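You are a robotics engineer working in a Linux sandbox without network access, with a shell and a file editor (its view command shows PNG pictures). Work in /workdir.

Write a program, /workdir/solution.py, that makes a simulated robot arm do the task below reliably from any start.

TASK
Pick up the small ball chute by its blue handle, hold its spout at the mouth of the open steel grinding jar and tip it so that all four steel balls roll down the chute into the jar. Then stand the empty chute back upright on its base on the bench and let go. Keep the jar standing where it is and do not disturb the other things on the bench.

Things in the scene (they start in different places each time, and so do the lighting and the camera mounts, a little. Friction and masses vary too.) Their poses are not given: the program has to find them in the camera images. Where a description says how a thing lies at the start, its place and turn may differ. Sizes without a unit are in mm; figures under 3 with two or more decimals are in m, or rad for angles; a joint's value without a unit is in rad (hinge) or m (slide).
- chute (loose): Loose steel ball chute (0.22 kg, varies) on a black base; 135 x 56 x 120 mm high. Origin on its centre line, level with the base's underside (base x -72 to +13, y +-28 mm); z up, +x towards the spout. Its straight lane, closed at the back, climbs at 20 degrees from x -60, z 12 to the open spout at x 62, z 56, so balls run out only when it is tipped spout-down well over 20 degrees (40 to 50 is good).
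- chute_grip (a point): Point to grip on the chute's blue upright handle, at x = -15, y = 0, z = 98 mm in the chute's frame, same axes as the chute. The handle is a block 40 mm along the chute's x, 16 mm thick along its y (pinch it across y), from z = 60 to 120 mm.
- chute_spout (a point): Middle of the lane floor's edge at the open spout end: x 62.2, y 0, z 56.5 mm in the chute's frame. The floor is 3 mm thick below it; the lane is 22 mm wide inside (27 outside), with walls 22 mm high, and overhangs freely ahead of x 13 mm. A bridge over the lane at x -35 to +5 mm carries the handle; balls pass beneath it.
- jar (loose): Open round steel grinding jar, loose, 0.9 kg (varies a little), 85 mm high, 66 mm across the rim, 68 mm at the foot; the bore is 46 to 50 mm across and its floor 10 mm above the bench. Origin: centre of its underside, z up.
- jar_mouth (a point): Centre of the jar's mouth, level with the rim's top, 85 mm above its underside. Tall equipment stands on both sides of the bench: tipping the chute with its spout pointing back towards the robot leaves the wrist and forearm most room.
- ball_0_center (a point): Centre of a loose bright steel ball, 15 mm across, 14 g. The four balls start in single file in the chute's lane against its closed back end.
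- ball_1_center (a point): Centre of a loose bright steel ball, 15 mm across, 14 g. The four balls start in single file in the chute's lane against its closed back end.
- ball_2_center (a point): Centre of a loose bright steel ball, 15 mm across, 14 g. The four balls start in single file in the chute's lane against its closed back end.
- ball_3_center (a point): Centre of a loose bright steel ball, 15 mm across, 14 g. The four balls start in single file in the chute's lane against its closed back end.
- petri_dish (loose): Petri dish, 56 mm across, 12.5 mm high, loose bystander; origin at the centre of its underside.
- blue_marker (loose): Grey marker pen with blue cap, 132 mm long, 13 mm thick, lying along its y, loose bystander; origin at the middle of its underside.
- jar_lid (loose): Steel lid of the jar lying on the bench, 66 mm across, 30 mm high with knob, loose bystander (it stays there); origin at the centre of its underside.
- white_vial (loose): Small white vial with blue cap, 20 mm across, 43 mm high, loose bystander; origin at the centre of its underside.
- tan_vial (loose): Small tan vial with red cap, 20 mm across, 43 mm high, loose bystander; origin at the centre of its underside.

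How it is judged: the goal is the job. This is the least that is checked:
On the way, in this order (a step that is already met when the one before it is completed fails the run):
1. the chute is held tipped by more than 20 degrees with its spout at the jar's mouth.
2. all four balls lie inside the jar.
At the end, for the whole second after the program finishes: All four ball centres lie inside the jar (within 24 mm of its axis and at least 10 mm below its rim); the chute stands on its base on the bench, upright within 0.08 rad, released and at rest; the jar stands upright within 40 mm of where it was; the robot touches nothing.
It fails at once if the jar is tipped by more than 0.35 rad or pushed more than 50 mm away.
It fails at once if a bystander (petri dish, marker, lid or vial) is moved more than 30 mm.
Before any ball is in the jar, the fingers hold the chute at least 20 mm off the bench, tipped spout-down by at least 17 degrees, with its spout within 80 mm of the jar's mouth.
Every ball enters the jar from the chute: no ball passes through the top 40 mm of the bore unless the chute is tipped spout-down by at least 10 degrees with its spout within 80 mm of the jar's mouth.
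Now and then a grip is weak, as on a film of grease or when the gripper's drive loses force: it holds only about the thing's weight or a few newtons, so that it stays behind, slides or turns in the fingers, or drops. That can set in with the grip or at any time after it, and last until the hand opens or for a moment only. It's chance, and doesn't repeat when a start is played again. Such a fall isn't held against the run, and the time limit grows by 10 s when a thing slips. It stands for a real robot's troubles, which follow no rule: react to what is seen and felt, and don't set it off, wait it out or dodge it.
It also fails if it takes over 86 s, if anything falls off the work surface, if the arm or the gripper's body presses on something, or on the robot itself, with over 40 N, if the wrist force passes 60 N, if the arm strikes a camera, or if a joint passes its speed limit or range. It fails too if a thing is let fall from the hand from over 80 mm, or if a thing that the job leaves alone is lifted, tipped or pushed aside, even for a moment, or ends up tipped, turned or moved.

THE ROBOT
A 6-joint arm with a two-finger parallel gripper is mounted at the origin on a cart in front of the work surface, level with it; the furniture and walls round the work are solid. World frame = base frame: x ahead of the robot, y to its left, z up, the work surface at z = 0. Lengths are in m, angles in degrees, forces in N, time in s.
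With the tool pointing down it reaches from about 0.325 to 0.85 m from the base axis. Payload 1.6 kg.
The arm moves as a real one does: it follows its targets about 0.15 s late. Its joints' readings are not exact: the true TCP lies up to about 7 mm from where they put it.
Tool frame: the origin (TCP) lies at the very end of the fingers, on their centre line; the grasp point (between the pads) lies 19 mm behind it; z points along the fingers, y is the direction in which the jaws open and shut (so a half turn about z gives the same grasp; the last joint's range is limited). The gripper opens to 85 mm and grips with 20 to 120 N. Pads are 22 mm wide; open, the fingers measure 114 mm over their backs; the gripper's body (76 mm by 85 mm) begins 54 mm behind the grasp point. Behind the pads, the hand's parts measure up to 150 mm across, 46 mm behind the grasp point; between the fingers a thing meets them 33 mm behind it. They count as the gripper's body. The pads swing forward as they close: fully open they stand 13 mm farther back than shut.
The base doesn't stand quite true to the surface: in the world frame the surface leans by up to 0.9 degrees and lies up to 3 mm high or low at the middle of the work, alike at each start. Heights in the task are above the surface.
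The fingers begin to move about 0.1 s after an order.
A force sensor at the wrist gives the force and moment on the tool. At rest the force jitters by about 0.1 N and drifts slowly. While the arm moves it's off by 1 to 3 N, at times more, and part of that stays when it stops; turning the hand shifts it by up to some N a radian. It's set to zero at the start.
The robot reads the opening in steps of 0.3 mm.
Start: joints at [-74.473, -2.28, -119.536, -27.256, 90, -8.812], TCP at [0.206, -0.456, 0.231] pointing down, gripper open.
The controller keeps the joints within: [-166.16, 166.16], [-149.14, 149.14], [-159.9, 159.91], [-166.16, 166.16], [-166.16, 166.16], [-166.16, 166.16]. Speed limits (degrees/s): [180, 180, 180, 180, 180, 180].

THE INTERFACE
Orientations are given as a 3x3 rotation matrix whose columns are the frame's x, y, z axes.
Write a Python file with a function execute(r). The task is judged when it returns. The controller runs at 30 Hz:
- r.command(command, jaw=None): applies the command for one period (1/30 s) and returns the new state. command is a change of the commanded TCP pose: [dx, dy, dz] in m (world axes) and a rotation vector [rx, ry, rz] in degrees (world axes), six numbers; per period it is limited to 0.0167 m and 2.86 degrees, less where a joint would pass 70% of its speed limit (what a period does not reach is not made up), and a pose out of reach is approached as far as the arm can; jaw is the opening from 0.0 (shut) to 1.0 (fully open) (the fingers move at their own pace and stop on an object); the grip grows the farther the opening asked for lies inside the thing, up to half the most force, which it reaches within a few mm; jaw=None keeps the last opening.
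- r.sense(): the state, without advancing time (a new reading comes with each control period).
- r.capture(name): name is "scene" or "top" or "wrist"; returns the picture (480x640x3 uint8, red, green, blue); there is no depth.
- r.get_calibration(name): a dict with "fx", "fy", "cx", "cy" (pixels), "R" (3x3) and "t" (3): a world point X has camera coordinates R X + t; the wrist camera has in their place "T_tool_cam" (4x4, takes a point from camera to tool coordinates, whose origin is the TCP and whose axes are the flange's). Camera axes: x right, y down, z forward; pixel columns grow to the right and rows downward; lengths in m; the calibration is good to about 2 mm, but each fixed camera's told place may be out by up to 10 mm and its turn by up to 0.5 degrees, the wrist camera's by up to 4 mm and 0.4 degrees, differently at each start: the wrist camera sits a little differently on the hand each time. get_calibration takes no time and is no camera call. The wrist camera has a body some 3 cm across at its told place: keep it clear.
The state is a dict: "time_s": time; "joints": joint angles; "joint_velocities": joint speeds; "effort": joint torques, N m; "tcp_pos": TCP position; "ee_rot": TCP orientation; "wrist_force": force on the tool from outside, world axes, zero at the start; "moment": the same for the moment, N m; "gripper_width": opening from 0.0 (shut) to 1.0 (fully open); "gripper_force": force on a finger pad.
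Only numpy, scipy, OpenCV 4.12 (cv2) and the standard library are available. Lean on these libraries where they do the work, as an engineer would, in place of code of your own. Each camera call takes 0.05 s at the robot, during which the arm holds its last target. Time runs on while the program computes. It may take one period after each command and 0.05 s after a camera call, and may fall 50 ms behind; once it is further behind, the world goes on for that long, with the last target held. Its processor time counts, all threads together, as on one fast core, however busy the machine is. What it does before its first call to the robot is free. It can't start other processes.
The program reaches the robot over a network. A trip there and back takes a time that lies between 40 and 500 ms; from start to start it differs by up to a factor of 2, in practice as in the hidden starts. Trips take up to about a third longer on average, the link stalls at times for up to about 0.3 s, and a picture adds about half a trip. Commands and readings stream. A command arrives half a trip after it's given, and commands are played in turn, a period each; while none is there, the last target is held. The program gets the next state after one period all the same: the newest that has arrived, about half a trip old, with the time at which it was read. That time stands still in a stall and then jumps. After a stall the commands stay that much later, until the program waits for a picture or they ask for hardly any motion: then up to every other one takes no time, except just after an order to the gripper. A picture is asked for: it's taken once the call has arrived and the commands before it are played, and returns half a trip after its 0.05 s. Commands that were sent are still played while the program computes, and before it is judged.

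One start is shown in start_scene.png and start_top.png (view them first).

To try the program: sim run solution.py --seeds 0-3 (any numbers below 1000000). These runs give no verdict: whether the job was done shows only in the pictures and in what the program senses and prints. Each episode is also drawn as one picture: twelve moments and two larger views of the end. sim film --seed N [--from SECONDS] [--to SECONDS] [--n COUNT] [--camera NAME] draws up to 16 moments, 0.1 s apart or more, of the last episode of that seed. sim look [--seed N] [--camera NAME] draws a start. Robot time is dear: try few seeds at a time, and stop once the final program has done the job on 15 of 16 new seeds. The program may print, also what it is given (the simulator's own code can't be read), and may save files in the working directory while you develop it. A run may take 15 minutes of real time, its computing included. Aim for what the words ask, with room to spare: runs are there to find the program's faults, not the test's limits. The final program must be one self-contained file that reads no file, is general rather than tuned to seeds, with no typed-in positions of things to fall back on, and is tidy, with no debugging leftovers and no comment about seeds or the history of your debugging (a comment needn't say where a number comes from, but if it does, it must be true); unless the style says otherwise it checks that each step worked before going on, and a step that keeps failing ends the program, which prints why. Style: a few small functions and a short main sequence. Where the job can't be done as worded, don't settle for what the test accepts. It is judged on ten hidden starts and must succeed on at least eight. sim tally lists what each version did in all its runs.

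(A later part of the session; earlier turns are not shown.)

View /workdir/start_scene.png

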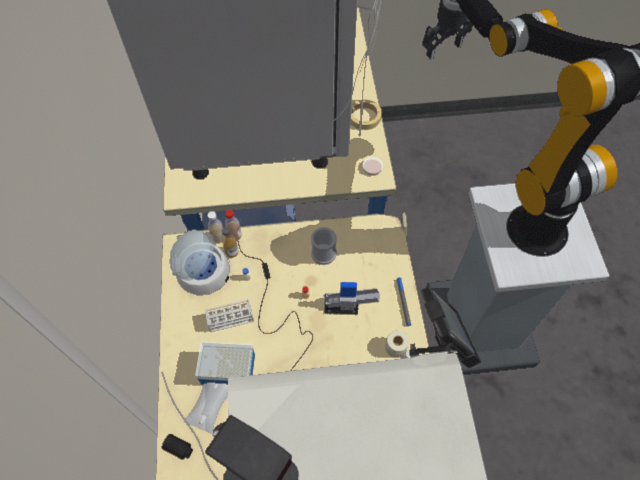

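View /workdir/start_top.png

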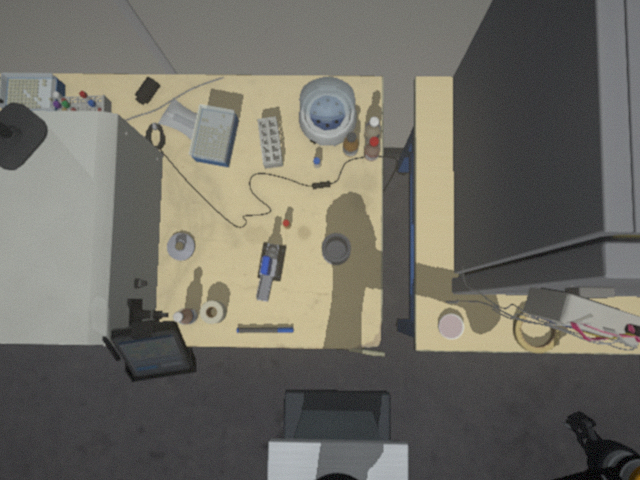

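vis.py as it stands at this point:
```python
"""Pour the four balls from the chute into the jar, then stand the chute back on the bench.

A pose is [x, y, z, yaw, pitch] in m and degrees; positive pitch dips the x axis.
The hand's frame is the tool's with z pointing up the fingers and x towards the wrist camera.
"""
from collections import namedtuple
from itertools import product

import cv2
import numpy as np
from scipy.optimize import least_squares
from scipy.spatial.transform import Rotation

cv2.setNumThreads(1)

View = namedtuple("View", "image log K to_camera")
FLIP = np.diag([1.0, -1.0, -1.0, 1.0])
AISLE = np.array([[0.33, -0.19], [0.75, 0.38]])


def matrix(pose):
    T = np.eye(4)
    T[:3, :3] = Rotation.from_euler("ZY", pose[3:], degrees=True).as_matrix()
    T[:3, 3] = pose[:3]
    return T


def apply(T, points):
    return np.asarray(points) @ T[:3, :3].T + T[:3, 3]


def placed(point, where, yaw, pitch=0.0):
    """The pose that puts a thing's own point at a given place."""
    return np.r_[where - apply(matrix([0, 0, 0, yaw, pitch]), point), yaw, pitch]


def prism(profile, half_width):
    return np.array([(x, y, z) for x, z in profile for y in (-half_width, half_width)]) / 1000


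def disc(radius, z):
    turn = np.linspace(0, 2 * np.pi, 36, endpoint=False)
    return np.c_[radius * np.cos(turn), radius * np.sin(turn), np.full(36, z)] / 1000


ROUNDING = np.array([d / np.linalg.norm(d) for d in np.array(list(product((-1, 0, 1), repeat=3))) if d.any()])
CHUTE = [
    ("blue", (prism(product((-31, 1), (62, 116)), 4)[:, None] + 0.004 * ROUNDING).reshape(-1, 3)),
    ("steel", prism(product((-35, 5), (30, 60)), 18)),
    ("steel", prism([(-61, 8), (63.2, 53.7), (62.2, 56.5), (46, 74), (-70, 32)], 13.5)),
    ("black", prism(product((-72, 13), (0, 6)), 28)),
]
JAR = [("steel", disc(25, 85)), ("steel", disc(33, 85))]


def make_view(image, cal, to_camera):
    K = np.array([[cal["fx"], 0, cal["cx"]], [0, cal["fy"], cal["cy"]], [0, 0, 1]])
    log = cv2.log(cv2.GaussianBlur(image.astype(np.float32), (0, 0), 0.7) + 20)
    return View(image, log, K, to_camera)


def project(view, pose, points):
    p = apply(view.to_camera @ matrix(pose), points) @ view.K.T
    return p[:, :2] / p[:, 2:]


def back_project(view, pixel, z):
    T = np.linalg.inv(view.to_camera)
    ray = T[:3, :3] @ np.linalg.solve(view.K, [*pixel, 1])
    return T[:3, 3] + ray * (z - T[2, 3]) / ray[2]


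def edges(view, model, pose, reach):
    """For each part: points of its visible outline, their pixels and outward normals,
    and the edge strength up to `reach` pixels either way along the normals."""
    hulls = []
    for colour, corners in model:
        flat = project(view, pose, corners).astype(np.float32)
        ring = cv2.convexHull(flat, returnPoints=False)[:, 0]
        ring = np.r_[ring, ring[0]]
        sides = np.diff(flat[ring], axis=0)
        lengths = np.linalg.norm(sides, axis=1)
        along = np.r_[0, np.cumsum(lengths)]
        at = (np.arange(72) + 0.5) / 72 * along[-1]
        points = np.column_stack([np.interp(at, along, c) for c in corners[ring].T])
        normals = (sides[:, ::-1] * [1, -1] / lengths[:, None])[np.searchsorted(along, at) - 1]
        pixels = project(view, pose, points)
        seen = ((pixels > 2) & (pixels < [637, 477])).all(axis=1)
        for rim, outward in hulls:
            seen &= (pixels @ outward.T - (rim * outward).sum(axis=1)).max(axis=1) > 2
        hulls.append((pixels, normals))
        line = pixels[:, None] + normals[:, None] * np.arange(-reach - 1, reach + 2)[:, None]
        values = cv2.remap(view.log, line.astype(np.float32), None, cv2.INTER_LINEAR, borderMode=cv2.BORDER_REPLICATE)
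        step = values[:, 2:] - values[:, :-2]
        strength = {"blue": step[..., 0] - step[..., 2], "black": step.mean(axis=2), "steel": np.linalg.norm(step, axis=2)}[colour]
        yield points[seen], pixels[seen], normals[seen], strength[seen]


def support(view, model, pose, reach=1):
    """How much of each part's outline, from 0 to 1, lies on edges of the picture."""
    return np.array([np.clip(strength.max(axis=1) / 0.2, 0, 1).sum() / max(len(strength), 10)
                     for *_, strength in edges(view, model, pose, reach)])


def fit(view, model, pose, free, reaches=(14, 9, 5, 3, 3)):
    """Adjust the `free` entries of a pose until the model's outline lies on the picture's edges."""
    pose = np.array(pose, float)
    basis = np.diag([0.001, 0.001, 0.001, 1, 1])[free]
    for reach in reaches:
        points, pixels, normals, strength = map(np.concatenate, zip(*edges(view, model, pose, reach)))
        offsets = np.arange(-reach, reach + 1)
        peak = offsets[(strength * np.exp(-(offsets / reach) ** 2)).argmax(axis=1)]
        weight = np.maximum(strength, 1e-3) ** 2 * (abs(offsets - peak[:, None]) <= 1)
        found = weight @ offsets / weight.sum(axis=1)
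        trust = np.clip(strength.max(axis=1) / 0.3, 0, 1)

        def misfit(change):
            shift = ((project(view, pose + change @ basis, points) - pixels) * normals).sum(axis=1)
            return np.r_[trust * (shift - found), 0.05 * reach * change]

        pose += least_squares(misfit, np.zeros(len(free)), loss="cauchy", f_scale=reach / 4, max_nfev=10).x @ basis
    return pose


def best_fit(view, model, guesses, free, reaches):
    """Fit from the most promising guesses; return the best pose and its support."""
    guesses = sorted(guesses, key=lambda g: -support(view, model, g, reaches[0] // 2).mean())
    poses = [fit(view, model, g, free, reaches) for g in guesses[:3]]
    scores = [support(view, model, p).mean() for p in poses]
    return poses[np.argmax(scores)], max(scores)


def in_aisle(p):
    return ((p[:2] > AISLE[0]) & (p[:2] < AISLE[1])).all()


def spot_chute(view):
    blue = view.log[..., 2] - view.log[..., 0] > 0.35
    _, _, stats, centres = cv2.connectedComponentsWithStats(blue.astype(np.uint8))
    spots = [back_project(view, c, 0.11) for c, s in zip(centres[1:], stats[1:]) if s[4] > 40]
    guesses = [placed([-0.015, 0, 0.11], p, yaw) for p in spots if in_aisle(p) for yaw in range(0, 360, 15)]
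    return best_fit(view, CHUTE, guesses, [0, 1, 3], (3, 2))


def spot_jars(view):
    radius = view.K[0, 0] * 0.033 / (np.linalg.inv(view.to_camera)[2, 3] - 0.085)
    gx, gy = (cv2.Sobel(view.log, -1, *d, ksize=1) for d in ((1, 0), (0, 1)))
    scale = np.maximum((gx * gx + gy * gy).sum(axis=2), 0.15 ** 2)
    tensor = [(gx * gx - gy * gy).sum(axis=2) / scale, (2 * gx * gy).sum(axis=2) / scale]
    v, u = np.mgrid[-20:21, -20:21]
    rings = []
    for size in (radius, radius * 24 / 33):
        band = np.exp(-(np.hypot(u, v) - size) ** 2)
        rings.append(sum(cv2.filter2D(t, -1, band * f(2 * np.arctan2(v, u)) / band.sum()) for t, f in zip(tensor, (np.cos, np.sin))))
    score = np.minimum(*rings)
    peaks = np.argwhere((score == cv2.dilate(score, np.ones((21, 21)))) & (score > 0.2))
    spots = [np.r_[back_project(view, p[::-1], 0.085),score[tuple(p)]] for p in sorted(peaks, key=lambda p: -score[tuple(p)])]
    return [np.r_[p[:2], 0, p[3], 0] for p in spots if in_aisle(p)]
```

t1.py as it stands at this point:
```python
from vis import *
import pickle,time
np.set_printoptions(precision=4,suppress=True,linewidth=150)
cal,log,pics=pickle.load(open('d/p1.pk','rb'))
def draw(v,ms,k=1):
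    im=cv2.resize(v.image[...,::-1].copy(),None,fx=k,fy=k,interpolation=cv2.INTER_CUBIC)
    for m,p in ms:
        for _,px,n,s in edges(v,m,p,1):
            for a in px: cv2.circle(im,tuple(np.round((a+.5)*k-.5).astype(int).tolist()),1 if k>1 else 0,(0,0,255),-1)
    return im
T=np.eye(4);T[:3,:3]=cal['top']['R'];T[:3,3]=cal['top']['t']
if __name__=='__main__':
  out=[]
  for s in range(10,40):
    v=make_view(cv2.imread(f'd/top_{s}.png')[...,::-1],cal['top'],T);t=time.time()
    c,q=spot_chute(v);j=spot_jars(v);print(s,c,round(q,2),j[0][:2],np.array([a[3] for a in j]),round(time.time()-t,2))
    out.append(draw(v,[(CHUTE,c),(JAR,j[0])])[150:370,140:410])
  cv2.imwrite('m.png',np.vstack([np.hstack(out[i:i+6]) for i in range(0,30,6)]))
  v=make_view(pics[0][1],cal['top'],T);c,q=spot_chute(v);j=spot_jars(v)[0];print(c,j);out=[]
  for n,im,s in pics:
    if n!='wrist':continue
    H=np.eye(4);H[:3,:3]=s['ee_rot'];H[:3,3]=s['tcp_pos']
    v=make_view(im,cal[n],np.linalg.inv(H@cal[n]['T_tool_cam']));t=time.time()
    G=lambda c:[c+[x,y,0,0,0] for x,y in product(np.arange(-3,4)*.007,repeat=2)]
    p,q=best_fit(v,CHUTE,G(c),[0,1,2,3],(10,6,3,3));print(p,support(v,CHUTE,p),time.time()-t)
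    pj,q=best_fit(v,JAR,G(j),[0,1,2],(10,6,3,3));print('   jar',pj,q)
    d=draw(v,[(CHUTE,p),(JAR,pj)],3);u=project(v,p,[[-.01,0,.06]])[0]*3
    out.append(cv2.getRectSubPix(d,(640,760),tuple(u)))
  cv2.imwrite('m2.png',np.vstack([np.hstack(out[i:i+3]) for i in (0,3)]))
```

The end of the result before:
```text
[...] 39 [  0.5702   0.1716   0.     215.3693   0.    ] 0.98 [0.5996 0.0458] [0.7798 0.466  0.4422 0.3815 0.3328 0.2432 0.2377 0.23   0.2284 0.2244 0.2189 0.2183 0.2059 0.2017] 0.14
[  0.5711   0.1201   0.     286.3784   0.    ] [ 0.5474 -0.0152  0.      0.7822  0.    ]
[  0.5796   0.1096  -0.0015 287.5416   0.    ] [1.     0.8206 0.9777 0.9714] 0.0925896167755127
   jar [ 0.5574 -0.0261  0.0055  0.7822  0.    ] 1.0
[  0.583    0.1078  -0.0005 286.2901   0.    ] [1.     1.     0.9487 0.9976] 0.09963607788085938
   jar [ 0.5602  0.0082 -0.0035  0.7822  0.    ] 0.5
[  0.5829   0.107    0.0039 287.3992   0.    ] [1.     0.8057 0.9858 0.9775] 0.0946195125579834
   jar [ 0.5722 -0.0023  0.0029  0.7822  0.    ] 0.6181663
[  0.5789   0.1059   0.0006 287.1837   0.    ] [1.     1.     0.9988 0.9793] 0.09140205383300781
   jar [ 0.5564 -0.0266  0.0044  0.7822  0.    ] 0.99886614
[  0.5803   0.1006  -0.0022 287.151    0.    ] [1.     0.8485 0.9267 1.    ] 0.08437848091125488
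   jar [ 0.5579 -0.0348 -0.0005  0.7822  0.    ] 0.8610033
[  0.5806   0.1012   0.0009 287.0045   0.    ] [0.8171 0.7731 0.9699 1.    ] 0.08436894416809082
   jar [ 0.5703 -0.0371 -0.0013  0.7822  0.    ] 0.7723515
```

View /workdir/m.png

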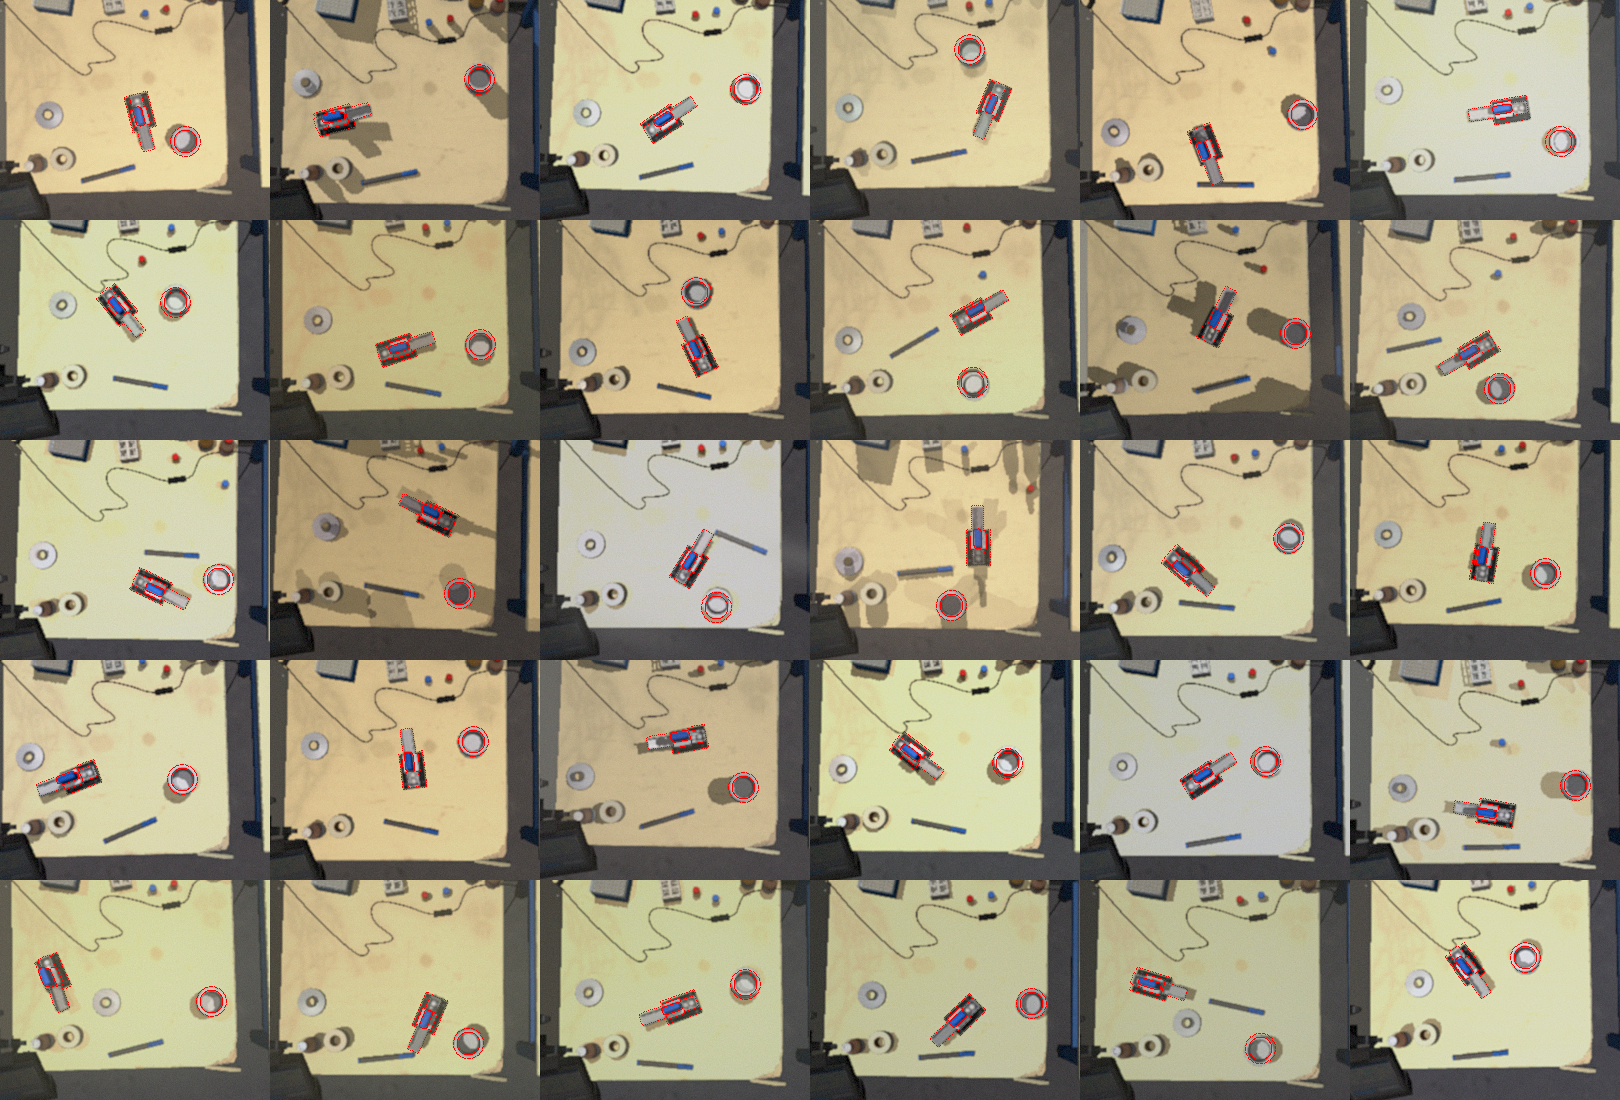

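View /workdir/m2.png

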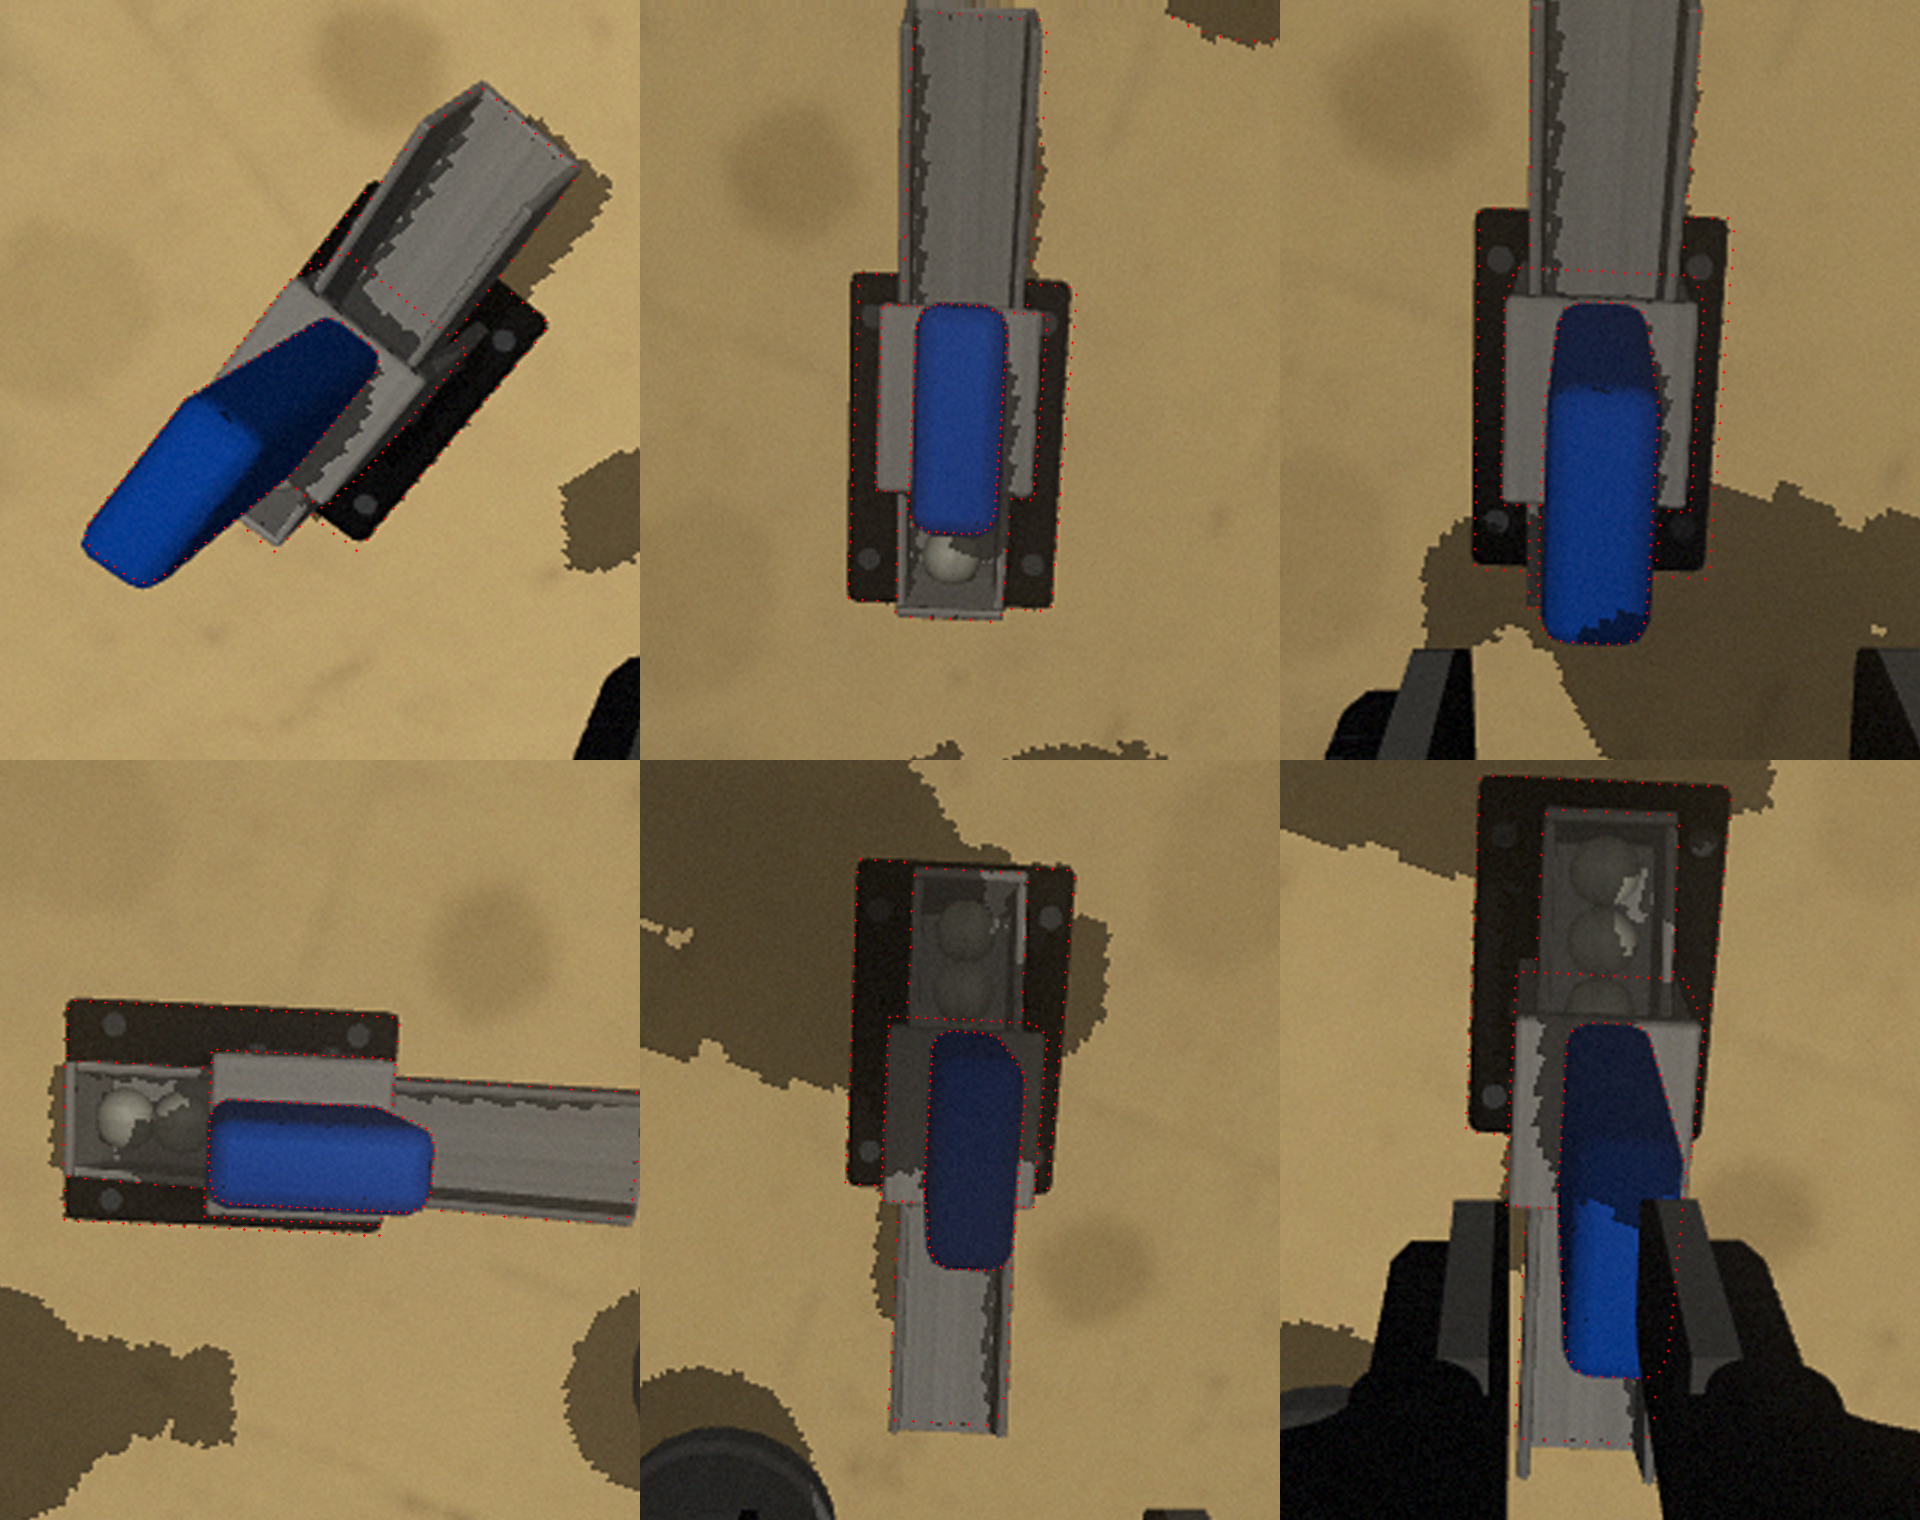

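```bash
cd /workdir; python3 - <<'E'
s=open('vis.py').read()
s=s.replace('"image log K','"image smooth K').replace('log = cv2.log(cv2.GaussianBlur(image.astype(np.float32), (0, 0), 0.7) + 20)','smooth = cv2.GaussianBlur(image.astype(np.float32), (0, 0), 0.7) + 20').replace('View(image, log,','View(image, smooth,')
s=s.replace('cv2.remap(view.log','cv2.remap(view.smooth').replace('step = values[:, 2:] - values[:, :-2]','step = (values[:, 2:] - values[:, :-2]) / values.mean(axis=1, keepdims=True)')
s=s.replace('view.log[..., 2] - view.log[..., 0] > 0.35','view.smooth[..., 2] > 1.4 * view.smooth[..., 0]').replace('cv2.Sobel(view.log','cv2.Sobel(cv2.log(view.smooth)')
open('vis.py','w').write(s)
E
cat > t2.py <<'E'
from t1 import *
V=[]
for n,im,s in pics:
    if n!='wrist':continue
    H=np.eye(4);H[:3,:3]=s['ee_rot'];H[:3,3]=s['tcp_pos']
    V.append(make_view(im,cal[n],np.linalg.inv(H@cal[n]['T_tool_cam'])))
P=dict(r=4,hb=58,bw=18,bz=60,bt=4,wx=46,lip=4,bx=-70,bh=32,base=5)
def model(r,hb,bw,bz,bt,wx,lip,bx,bh,base):
    return [("blue", (prism(product((-35+r, 5-r), (hb+r, 120-r)), 8-r)[:, None] + r/1000 * ROUNDING).reshape(-1, 3)),
    ("steel", prism(product((-35, 5), (bz-bt, bz)), bw)),
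    ("steel", prism([(-61, 8), (63.2, 53.7), (62.2-.342*lip, 56.5+.94*lip), (wx, 74+(wx-46)*.364), (bx, bh)], 13.5)),
    ("black", prism(product((-72, 13), (0, base)), 28))]
X=[np.array(x) for x in ([.5796,.1096,0,287,0],[.583,.1078,0,287,0],[.583,.107,.002,287,0],[.579,.106,0,287,0],[.5803,.1006,0,287,0],[.5806,.1012,0,287,0])]
def cost(P,pr=0):
    m=model(**P);c=[]
    for v,x in zip(V,X):
        p=fit(v,m,x,[0,1,2,3],(5,3,3))
        st=np.concatenate([e[3] for e in edges(v,m,p,3)]);o=np.arange(-3,4);pk=o[st.argmax(1)];w=np.maximum(st,1e-3)**2*(abs(o-pk[:,None])<=1);f=w@o/w.sum(1)
        c.append(np.log1p((f/.7)**2).mean())
        if pr:print(p,c[-1],fit(v,m,p,[0,1,2,3,4],(5,3,3)))
    return np.mean(c)
b=cost(P,1)
for d in (2,1,1,.5,.5):
    for k in P:
        for sg in (d,-d):
            Q={**P,k:P[k]+sg};c=cost(Q)
            if c<b:b=c;P=Q;break
    print(b,P)
cost(P,1)
for ri,ro in ((25,33),(24.5,33),(25,32.5)):
  for i in (0,3): print(fit(V[i],[("steel",disc(ri,85))],[.557,-.026,0.004,0,0],[0,1,2],(5,3,3)),fit(V[i],[("steel",disc(ro,85))],[.557,-.026,0.004,0,0],[0,1,2],(5,3,3)))
E
python3 t2.py
```

```text
[  0.5795   0.1098  -0.0004 287.7555   0.    ] 1.0132607704835175 [  0.5799   0.109   -0.0013 287.6917  -1.2243]
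[  0.5831   0.1078   0.0001 286.6965   0.    ] 0.9774169081656676 [  0.5833   0.1074   0.0008 286.7329  -0.2683]
[  0.5829   0.1069   0.0042 287.4777   0.    ] 1.2761120713524028 [  0.5829   0.1074   0.0002 287.0777  -0.832 ]
[  0.5791   0.1062   0.0048 287.336    0.    ] 0.909777004944913 [  0.5793   0.1056   0.0045 287.4307  -0.5884]
[  0.5802   0.1008  -0.0009 287.2719   0.    ] 0.6870389840660573 [  0.5802   0.1007  -0.0002 287.2299  -0.1666]
[  0.5804   0.1014   0.0015 286.7184   0.    ] 0.8672430450612124 [  0.5804   0.1014   0.0013 286.7776   0.1572]
0.9368390582196954 {'r': 4, 'hb': 56, 'bw': 18, 'bz': 62, 'bt': 2, 'wx': 48, 'lip': 2, 'bx': -72, 'bh': 32, 'base': 7}
0.852435933936157 {'r': 4, 'hb': 57, 'bw': 17, 'bz': 62, 'bt': 3, 'wx': 48, 'lip': 2, 'bx': -71, 'bh': 31, 'base': 6}
0.828335620866209 {'r': 4, 'hb': 58, 'bw': 17, 'bz': 63, 'bt': 4, 'wx': 48, 'lip': 3, 'bx': -70, 'bh': 31, 'base': 5}
0.8198076240132091 {'r': 4, 'hb': 58, 'bw': 17, 'bz': 63, 'bt': 3.5, 'wx': 48.5, 'lip': 3, 'bx': -70, 'bh': 31, 'base': 4.5}
0.8193431605420544 {'r': 4, 'hb': 58, 'bw': 17, 'bz': 63, 'bt': 3.5, 'wx': 48.5, 'lip': 3, 'bx': -70.5, 'bh': 31, 'base': 4.0}
[  0.5797   0.1079   0.002  287.7691   0.    ] 0.7097977129506531 [  0.5799   0.1075   0.0014 287.6965  -0.7293]
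[  0.5835   0.1077   0.0027 287.092    0.    ] 0.8859691716330128 [  0.5837   0.1074   0.0028 287.1215  -0.2846]
[  0.5831   0.1069   0.0046 287.1502   0.    ] 0.9292175083283295 [  0.5832   0.1067   0.0041 287.1294  -0.3027]
[  0.5793   0.1065   0.0056 287.3197   0.    ] 0.835882921577756 [  0.5794   0.1061   0.0056 287.3779  -0.5101]
[  0.5799   0.1012   0.0013 287.2294   0.    ] 0.6726015083160599 [  0.5799   0.1008   0.0034 287.2279  -0.5224]
[  0.5803   0.1013   0.0017 286.7499   0.    ] 0.8825901404465155 [  0.5803   0.1013   0.0017 286.7481  -0.0073]
[ 0.5577 -0.0262  0.0086  0.      0.    ] [ 0.5573 -0.0263  0.0029  0.      0.    ]
[ 0.557  -0.0234  0.0093  0.      0.    ] [ 0.556  -0.0292  0.0007  0.      0.    ]
[ 0.5582 -0.0262  0.0133  0.      0.    ] [ 0.5573 -0.0263  0.0029  0.      0.    ]
[ 0.5576 -0.02    0.0144  0.      0.    ] [ 0.556  -0.0292  0.0007  0.      0.    ]
[ 0.5577 -0.0262  0.0086  0.      0.    ] [ 0.5577 -0.0263  0.0065  0.      0.    ]
[ 0.557  -0.0234  0.0093  0.      0.    ] [ 0.5565 -0.0265  0.0047  0.      0.    ]
```

```bash
cd /workdir; cat > solution.py <<'E'
"""Pour the four balls from the chute into the jar, then stand the chute back on the bench.

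A pose is [x, y, z, yaw, pitch] in m and degrees; positive pitch dips the x axis.
The hand's frame is the tool's, turned so that z points up the fingers; x points to the wrist camera.
A grip is the chute's pose in the hand's frame.
"""
from collections import namedtuple
from itertools import product

import cv2
import numpy as np
from scipy.optimize import least_squares
from scipy.spatial import cKDTree
from scipy.spatial.transform import Rotation

cv2.setNumThreads(1)

HANDLE = np.array([-0.015, 0, 0.096])      # pinched point, chute frame
SPOUT = np.array([0.0622, 0, 0.0565])
PADS = np.array([0, 0, 0.019])             # grasp point, hand frame
RIM = 0.085
CARRY = 0.06                               # lifts the base over the vials
TIP = 45
OPEN = 0.6
AISLE = np.array([[0.33, -0.19], [0.75, 0.38]])    # free corridor between the tall equipment
FLIP = np.diag([1.0, -1.0, -1.0, 1.0])     # tool frame <-> hand frame


class Trouble(Exception):
    """A step did not work."""


# ---------------------------------------------------------------- geometry

def wrap(angle):
    return (angle + 180) % 360 - 180


def bearing(vector):
    return np.degrees(np.arctan2(vector[1], vector[0]))


def matrix(pose):
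    (cy, cp), (sy, sp) = np.cos(np.radians(pose[3:])), np.sin(np.radians(pose[3:]))
    return np.array([[cy * cp, -sy, cy * sp, pose[0]], [sy * cp, cy, sy * sp, pose[1]],
                     [-sp, 0, cp, pose[2]], [0, 0, 0, 1]])


def frame(R, t):
    return np.vstack([np.c_[R, t], [0, 0, 0, 1]])


def pose_of(T):
    return np.r_[T[:3, 3], bearing(T[:, 0]), -np.degrees(np.arcsin(T[2, 0]))]


def apply(T, points):
    return np.asarray(points) @ T[:3, :3].T + T[:3, 3]


def placed(point, where, yaw, pitch=0.0):
    """The pose that puts a thing's own point at a given place."""
    return np.r_[where - apply(matrix([0, 0, 0, yaw, pitch]), point), yaw, pitch]


def hand_for(chute, grip):
    return pose_of(matrix(chute) @ np.linalg.inv(matrix(grip)))


def prism(profile, half_width):
    return np.array([(x, y, z) for x, z in profile for y in (-half_width, half_width)]) / 1000


def disc(radius, z):
    turn = np.linspace(0, 2 * np.pi, 36, endpoint=False)
    return np.c_[radius * np.cos(turn), radius * np.sin(turn), np.full(36, z)] / 1000


# Models are lists of coloured convex parts, each hiding the later ones when seen from above.
ROUNDING = [0.004 * np.array(d) / np.linalg.norm(d) for d in product((-1, 0, 1), repeat=3) if any(d)]
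CHUTE = [("blue", (prism(product((-31, 1), (62, 116)), 4)[:, None] + ROUNDING).reshape(-1, 3)),
         ("steel", prism(product((-35, 5), (59.5, 63)), 17)),
         ("steel", prism([(-61, 8), (63.2, 53.7), (61.2, 59.3), (48.5, 75), (-70.5, 31)], 13.5)),
         ("black", prism(product((-72, 13), (0, 4)), 28))]
JAR = [("steel", disc(25.3, 85)), ("steel", disc(32.7, 85))]
FOOTPRINT = np.array([*product(np.linspace(-72, 13, 7), (-28, -10, 10, 28), [0]),
                      *product((30, 47, 63), (-14, 14), [0])]) / 1000


# ---------------------------------------------------------------- vision

View = namedtuple("View", "image K to_camera")


def project(view, pose, points):
    p = apply(view.to_camera @ matrix(pose), points) @ view.K.T
    return p[:, :2] / p[:, 2:]


def back_project(view, pixels, z):
    T = np.linalg.inv(view.to_camera)
    rays = np.c_[pixels, np.ones(len(pixels))] @ (T[:3, :3] @ np.linalg.inv(view.K)).T
    return T[:3, 3] + rays * (z - T[2, 3]) / rays[:, 2:]


def edges(view, model, pose, reach):
    """For each part: the points of its visible outline, their pixels and outward normals,
    and the edge strength up to `reach` pixels either way along the normals."""
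    outlines = []
    for colour, corners in model:
        flat = project(view, pose, corners).astype(np.float32)
        ring = cv2.convexHull(flat, returnPoints=False)[:, 0]
        ring = np.append(ring, ring[0])
        sides = np.diff(flat[ring], axis=0)
        lengths = np.linalg.norm(sides, axis=1)
        along = np.append(0, np.cumsum(lengths))
        at = (np.arange(72) + 0.5) / 72 * along[-1]
        points = np.column_stack([np.interp(at, along, c) for c in corners[ring].T])
        normals = (sides[:, ::-1] * [1, -1] / lengths[:, None])[np.searchsorted(along, at) - 1]
        pixels = project(view, pose, points)
        seen = ((pixels > 2) & (pixels < [637, 477])).all(axis=1)
        for outline, outward in outlines:
            seen &= (pixels @ outward.T - (outline * outward).sum(axis=1)).max(axis=1) > 2
        outlines.append((pixels, normals))
        lines = pixels[:, None] + normals[:, None] * np.arange(-reach - 1, reach + 2)[:, None]
        values = cv2.remap(view.image, lines.astype(np.float32), None, cv2.INTER_LINEAR,
                           borderMode=cv2.BORDER_REPLICATE)
        step = (values[:, 2:] - values[:, :-2]) / values.mean(axis=1, keepdims=True)
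        strength = {"blue": step[..., 0] - step[..., 2], "black": step.mean(axis=2),
                    "steel": np.linalg.norm(step, axis=2)}[colour]
        yield points[seen], pixels[seen], normals[seen], strength[seen]


def support(view, model, pose, reach=1):
    """The share of the model's outline that lies on edges of the picture."""
    return np.mean([np.clip(strength.max(axis=1) / 0.2, 0, 1).sum() / max(len(strength), 10)
                    for *_, strength in edges(view, model, pose, reach)])


def fit(view, model, pose, free, reaches):
    """Adjust the `free` entries of a pose until the model's outline lies on the picture's edges."""
    pose = np.array(pose, float)
    basis = np.diag([0.001, 0.001, 0.001, 1, 1])[free]
    for reach in reaches:
        points, pixels, normals, strength = map(np.concatenate, zip(*edges(view, model, pose, reach)))
        offsets = np.arange(-reach, reach + 1)
        peak = offsets[(strength * np.exp(-(offsets / reach) ** 2)).argmax(axis=1)]
        weight = np.maximum(strength, 1e-3) ** 2 * (abs(offsets - peak[:, None]) <= 1)
        found = weight @ offsets / weight.sum(axis=1)
        trust = np.clip(strength.max(axis=1) / 0.3, 0, 1)

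        def misfit(change):
            shift = ((project(view, pose + change @ basis, points) - pixels) * normals).sum(axis=1)
            return np.append(trust * (shift - found), 0.05 * reach * change)

        pose += least_squares(misfit, np.zeros(len(free)), loss="cauchy", f_scale=reach / 4, max_nfev=8).x @ basis
    return pose


def best_fit(view, model, guesses, free, reaches=(12, 8, 5, 3, 3)):
    """Fit from the most promising guesses; return the best pose and its support."""
    guesses = sorted(guesses, key=lambda guess: -support(view, model, guess, reaches[0] // 2))
    poses = [fit(view, model, guess, free, reaches) for guess in guesses[:3]]
    scores = [support(view, model, pose) for pose in poses]
    return poses[np.argmax(scores)], max(scores)


def ringness(image, radius, contrast):
    """For each pixel, how fully a circular edge of this radius runs round it (at most 1)."""
    gx, gy = (cv2.Sobel(cv2.log(image), -1, *order, ksize=1) for order in ((1, 0), (0, 1)))
    scale = np.maximum((gx * gx + gy * gy).sum(axis=2), contrast ** 2)
    v, u = np.mgrid[-20:21, -20:21]
    band, twice = np.exp(-(np.hypot(u, v) - radius) ** 2), 2 * np.arctan2(v, u)
    return (cv2.filter2D((gx * gx - gy * gy).sum(axis=2) / scale, -1, band * np.cos(twice))
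            + cv2.filter2D((2 * gx * gy).sum(axis=2) / scale, -1, band * np.sin(twice))) / band.sum()


def in_aisle(points):
    return points[((points[:, :2] > AISLE[0]) & (points[:, :2] < AISLE[1])).all(axis=1)]


def spot_chute(top):
    """Rough pose of the chute: the blue patch around which its model fits best."""
    blue = top.image[..., 2] > 1.4 * top.image[..., 0]
    _, _, stats, centres = cv2.connectedComponentsWithStats(blue.astype(np.uint8))
    spots = in_aisle(back_project(top, centres[1:][stats[1:, cv2.CC_STAT_AREA] > 40], HANDLE[2]))
    if not len(spots):
        raise Trouble("the top camera sees no chute")
    guesses = [placed(HANDLE, spot, yaw) for spot in spots for yaw in range(0, 360, 15)]
    return best_fit(top, CHUTE, guesses, [0, 1, 3], (3, 2))[0]


def spot_jar(top):
    """Rough pose of the jar: the best pair of concentric circles of its rim's size."""
    scale = top.K[0, 0] / (np.linalg.inv(top.to_camera)[2, 3] - RIM)
    score = np.minimum(*(ringness(top.image, radius * scale, 0.15) for radius in (0.024, 0.033)))
    rows, columns = np.nonzero(score > 0.3)
    spots = in_aisle(back_project(top, np.c_[columns, rows][np.argsort(-score[rows, columns])], RIM))
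    if not len(spots):
        raise Trouble("the top camera sees no jar")
    return np.r_[spots[0, :2], 0, 0, 0]


def spot_clutter(top, chute):
    """The xy points that are neither bare bench, lit or shaded, nor the chute."""
    (u0, v0), (u1, v1) = np.sort(project(top, np.zeros(5), np.c_[AISLE, [0, 0]]), axis=0).astype(int)
    bench = np.median(top.image[v0:v1, u0:u1], axis=(0, 1))
    red, green, blue = cv2.split(top.image)
    bare = (abs(top.image / bench - 1).max(axis=2) < 0.1) | ((green > 1.14 * blue) & (red < 1.25 * green))
    taken = (~bare).astype(np.uint8)
    for _, corners in CHUTE:
        outline = cv2.convexHull(project(top, chute, corners).round().astype(np.int32))
        cv2.polylines(cv2.fillConvexPoly(taken, outline, 0), [outline], True, 0, 7)
    taken &= cv2.boxFilter(taken, -1, (5, 5), normalize=False) > 4
    rim = taken - cv2.erode(taken, np.ones((25, 25)))
    return back_project(top, np.argwhere(rim)[:, ::-1], 0.01)[:, :2], taken


# ---------------------------------------------------------------- the arm

class Arm:
    def __init__(self, r):
        self.r = r
        self.state = r.sense()
        self.target = self.hand()

    def hand(self):
        return frame(self.state["ee_rot"], self.state["tcp_pos"]) @ FLIP

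    def holding(self):
        return 0.14 < self.state["gripper_width"] < 0.26

    def look(self, camera):
        """A smoothed picture, lifted off black so that ratios of its values are steady."""
        image = cv2.GaussianBlur(self.r.capture(camera).astype(np.float32), (0, 0), 0.7) + 20
        self.state, cal = self.r.sense(), self.r.get_calibration(camera)
        K = np.array([[cal["fx"], 0, cal["cx"]], [0, cal["fy"], cal["cy"]], [0, 0, 1]])
        if camera == "wrist":
            return View(image, K, np.linalg.inv(self.hand() @ FLIP @ cal["T_tool_cam"]))
        return View(image, K, frame(cal["R"], cal["t"]))

    def wait(self, seconds, jaw=None):
        for _ in range(round(seconds * 30)):
            self.state = self.r.command(np.zeros(6), jaw)

    def settle(self):
        """Wait until the arm is still, and take up the pose that it reports."""
        self.wait(0.4)
        for _ in range(15):
            if abs(self.state["joint_velocities"]).max() < 0.5:
                break
            self.wait(0.1)
        self.target = self.hand()

    def move(self, *poses, speed=0.2, turn=55, limit=20):
        """Glide through hand poses, always turning the way that the last joint's range allows.
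        Stop and return False if the wrist force changes by `limit`."""
        path = np.array([pose_of(self.target), *poses])
        middle = base_angle(path.T)
        path[:, 3] = middle + wrap(path[:, 3] - middle)
        legs = np.diff(path, axis=0)
        times = np.append(0, np.cumsum(1e-6 + np.maximum(np.linalg.norm(legs[:, :3], axis=1) / speed,
                                                         np.linalg.norm(legs[:, 3:], axis=1) / turn)))
        force = self.state["wrist_force"]
        for phase in np.linspace(0, np.pi, int(30 * times[-1]) + 7)[1:]:
            goal = matrix([np.interp(times[-1] * (1 - np.cos(phase)) / 2, times, entry) for entry in path.T])
            spin = Rotation.from_matrix(goal[:3, :3] @ self.target[:3, :3].T).as_rotvec(degrees=True)
            self.state = self.r.command(np.r_[goal[:3, 3] - self.target[:3, 3], spin])
            self.target = goal
            if np.linalg.norm(self.state["wrist_force"] - force) > limit:
                return False
        return True

    def go(self, *poses, **pace):
        if not self.move(*poses, **pace):
            raise Trouble("the hand ran into something")

    def let_go(self):
        """Open the fingers and draw them back off the handle."""
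        self.wait(0.8, OPEN)
        back = pose_of(self.target @ matrix([0, 0, 0.06, 0, 0]))
        self.move(back, np.r_[back[:2], 0.19, back[3], 0], speed=0.15, limit=np.inf)


# ---------------------------------------------------------------- planning

def base_angle(point):
    """Angle of the first joint when the wrist is over this point."""
    return bearing(point) - np.degrees(np.arcsin(0.0766 / np.hypot(point[0], point[1])))


def strain(hand):
    """Zero for a hand pose with room to spare for the last joint, the elbow, the wrist and the camera."""
    T = matrix(hand)
    wrist, cap, camera = apply(T, [[0, 0, 0.222], [0, 0, 0.3], [0.095, 0, 0.142]])
    across = matrix([0, 0, 0, base_angle(wrist), 0])[:3, 1]
    link = np.cross(across, T[:3, 2])
    link /= np.linalg.norm(link)
    span = np.linalg.norm(wrist - 0.203 * link - 0.0766 * across - [0, 0, 0.244])
    excess = [(abs(bearing(link @ T[:3, :2])) - 155) / 2, (0.22 - span) / 0.01, (span - 0.66) / 0.01,
              (AISLE[0, 1] + 0.03 - min(cap[1], camera[1])) / 0.01, (max(cap[1], camera[1]) - 0.26) / 0.02]
    return np.maximum(excess, 0).sum()


def pouring(jar, heading, pitch):
    """Chute pose with the spout just over the near half of the jar's mouth."""
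    height = np.interp(pitch, [0, 18, TIP], [CARRY + SPOUT[2], RIM + 0.012, RIM + 0.008])
    return placed(SPOUT, apply(matrix([*jar[:3], heading, 0]), [-0.011, 0, height]), heading, pitch)


def plan(chute, jar, room):
    """Choose the grip and the heading to pour in: easy on the arm, over bare bench, with little turning."""
    grips = [placed(HANDLE, PADS, yaw) for yaw in (0, 180)]

    def cost(choice):
        grip, heading = choice
        beside = placed([0.125, 0, 0], jar[:3], heading)
        ready = pouring(jar, heading, 0)
        hands = [hand_for(pose, grip) for pose in (chute, ready, pouring(jar, heading, TIP), beside)]
        first, last = (wrap(hand[3] - base_angle(hand)) for hand in hands[:2])
        crowding = sum(max(0, 1 - room(pose) / 0.04) for pose in (ready, beside))
        return (3 * sum(map(strain, hands)) + crowding + abs(first - last) / 180
                + abs(wrap(heading - bearing(jar - chute))) / 120)

    return min(product(grips, range(0, 360, 10)), key=cost)


def route(start, end, jar):
    """Upright chute poses at carrying height that lead round the jar from over `start` to over `end`."""
    a, b = (apply(matrix(pose), HANDLE) - jar[:3] for pose in (start, end))
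    sweep = wrap(bearing(b) - bearing(a))
    for share in np.linspace(0, 1, 13):
        distance = (1 - share) * np.hypot(*a[:2]) + share * np.hypot(*b[:2])
        distance = max(distance, 0.125 * min(1, 0.6 + 2.4 * min(share, 1 - share)))
        around = matrix([*jar[:3], bearing(a) + share * sweep, 0])
        yield placed(HANDLE, apply(around, [distance, 0, CARRY + HANDLE[2]]), start[3] + share * (end[3] - start[3]))
E
cat > t3.py <<'E'
from solution import *
import pickle
cal=pickle.load(open('d/p1.pk','rb'))[0]['top']
K = np.array([[cal["fx"], 0, cal["cx"]], [0, cal["fy"], cal["cy"]], [0, 0, 1]])
out=[]
for s in range(10,40):
    im=cv2.imread(f'd/top_{s}.png');v=View(cv2.GaussianBlur(im[...,::-1].astype('f4'),(0,0),.7)+20,K,frame(cal['R'],cal['t']))
    c=spot_chute(v);j=spot_jar(v);_,t=spot_clutter(v,c);im[t>0,1]//=3
    out.append(im[150:370,140:410])
cv2.imwrite('m.png',np.vstack([np.hstack(out[i:i+6]) for i in range(0,30,6)]))
E
python3 t3.py
```

View /workdir/m.png

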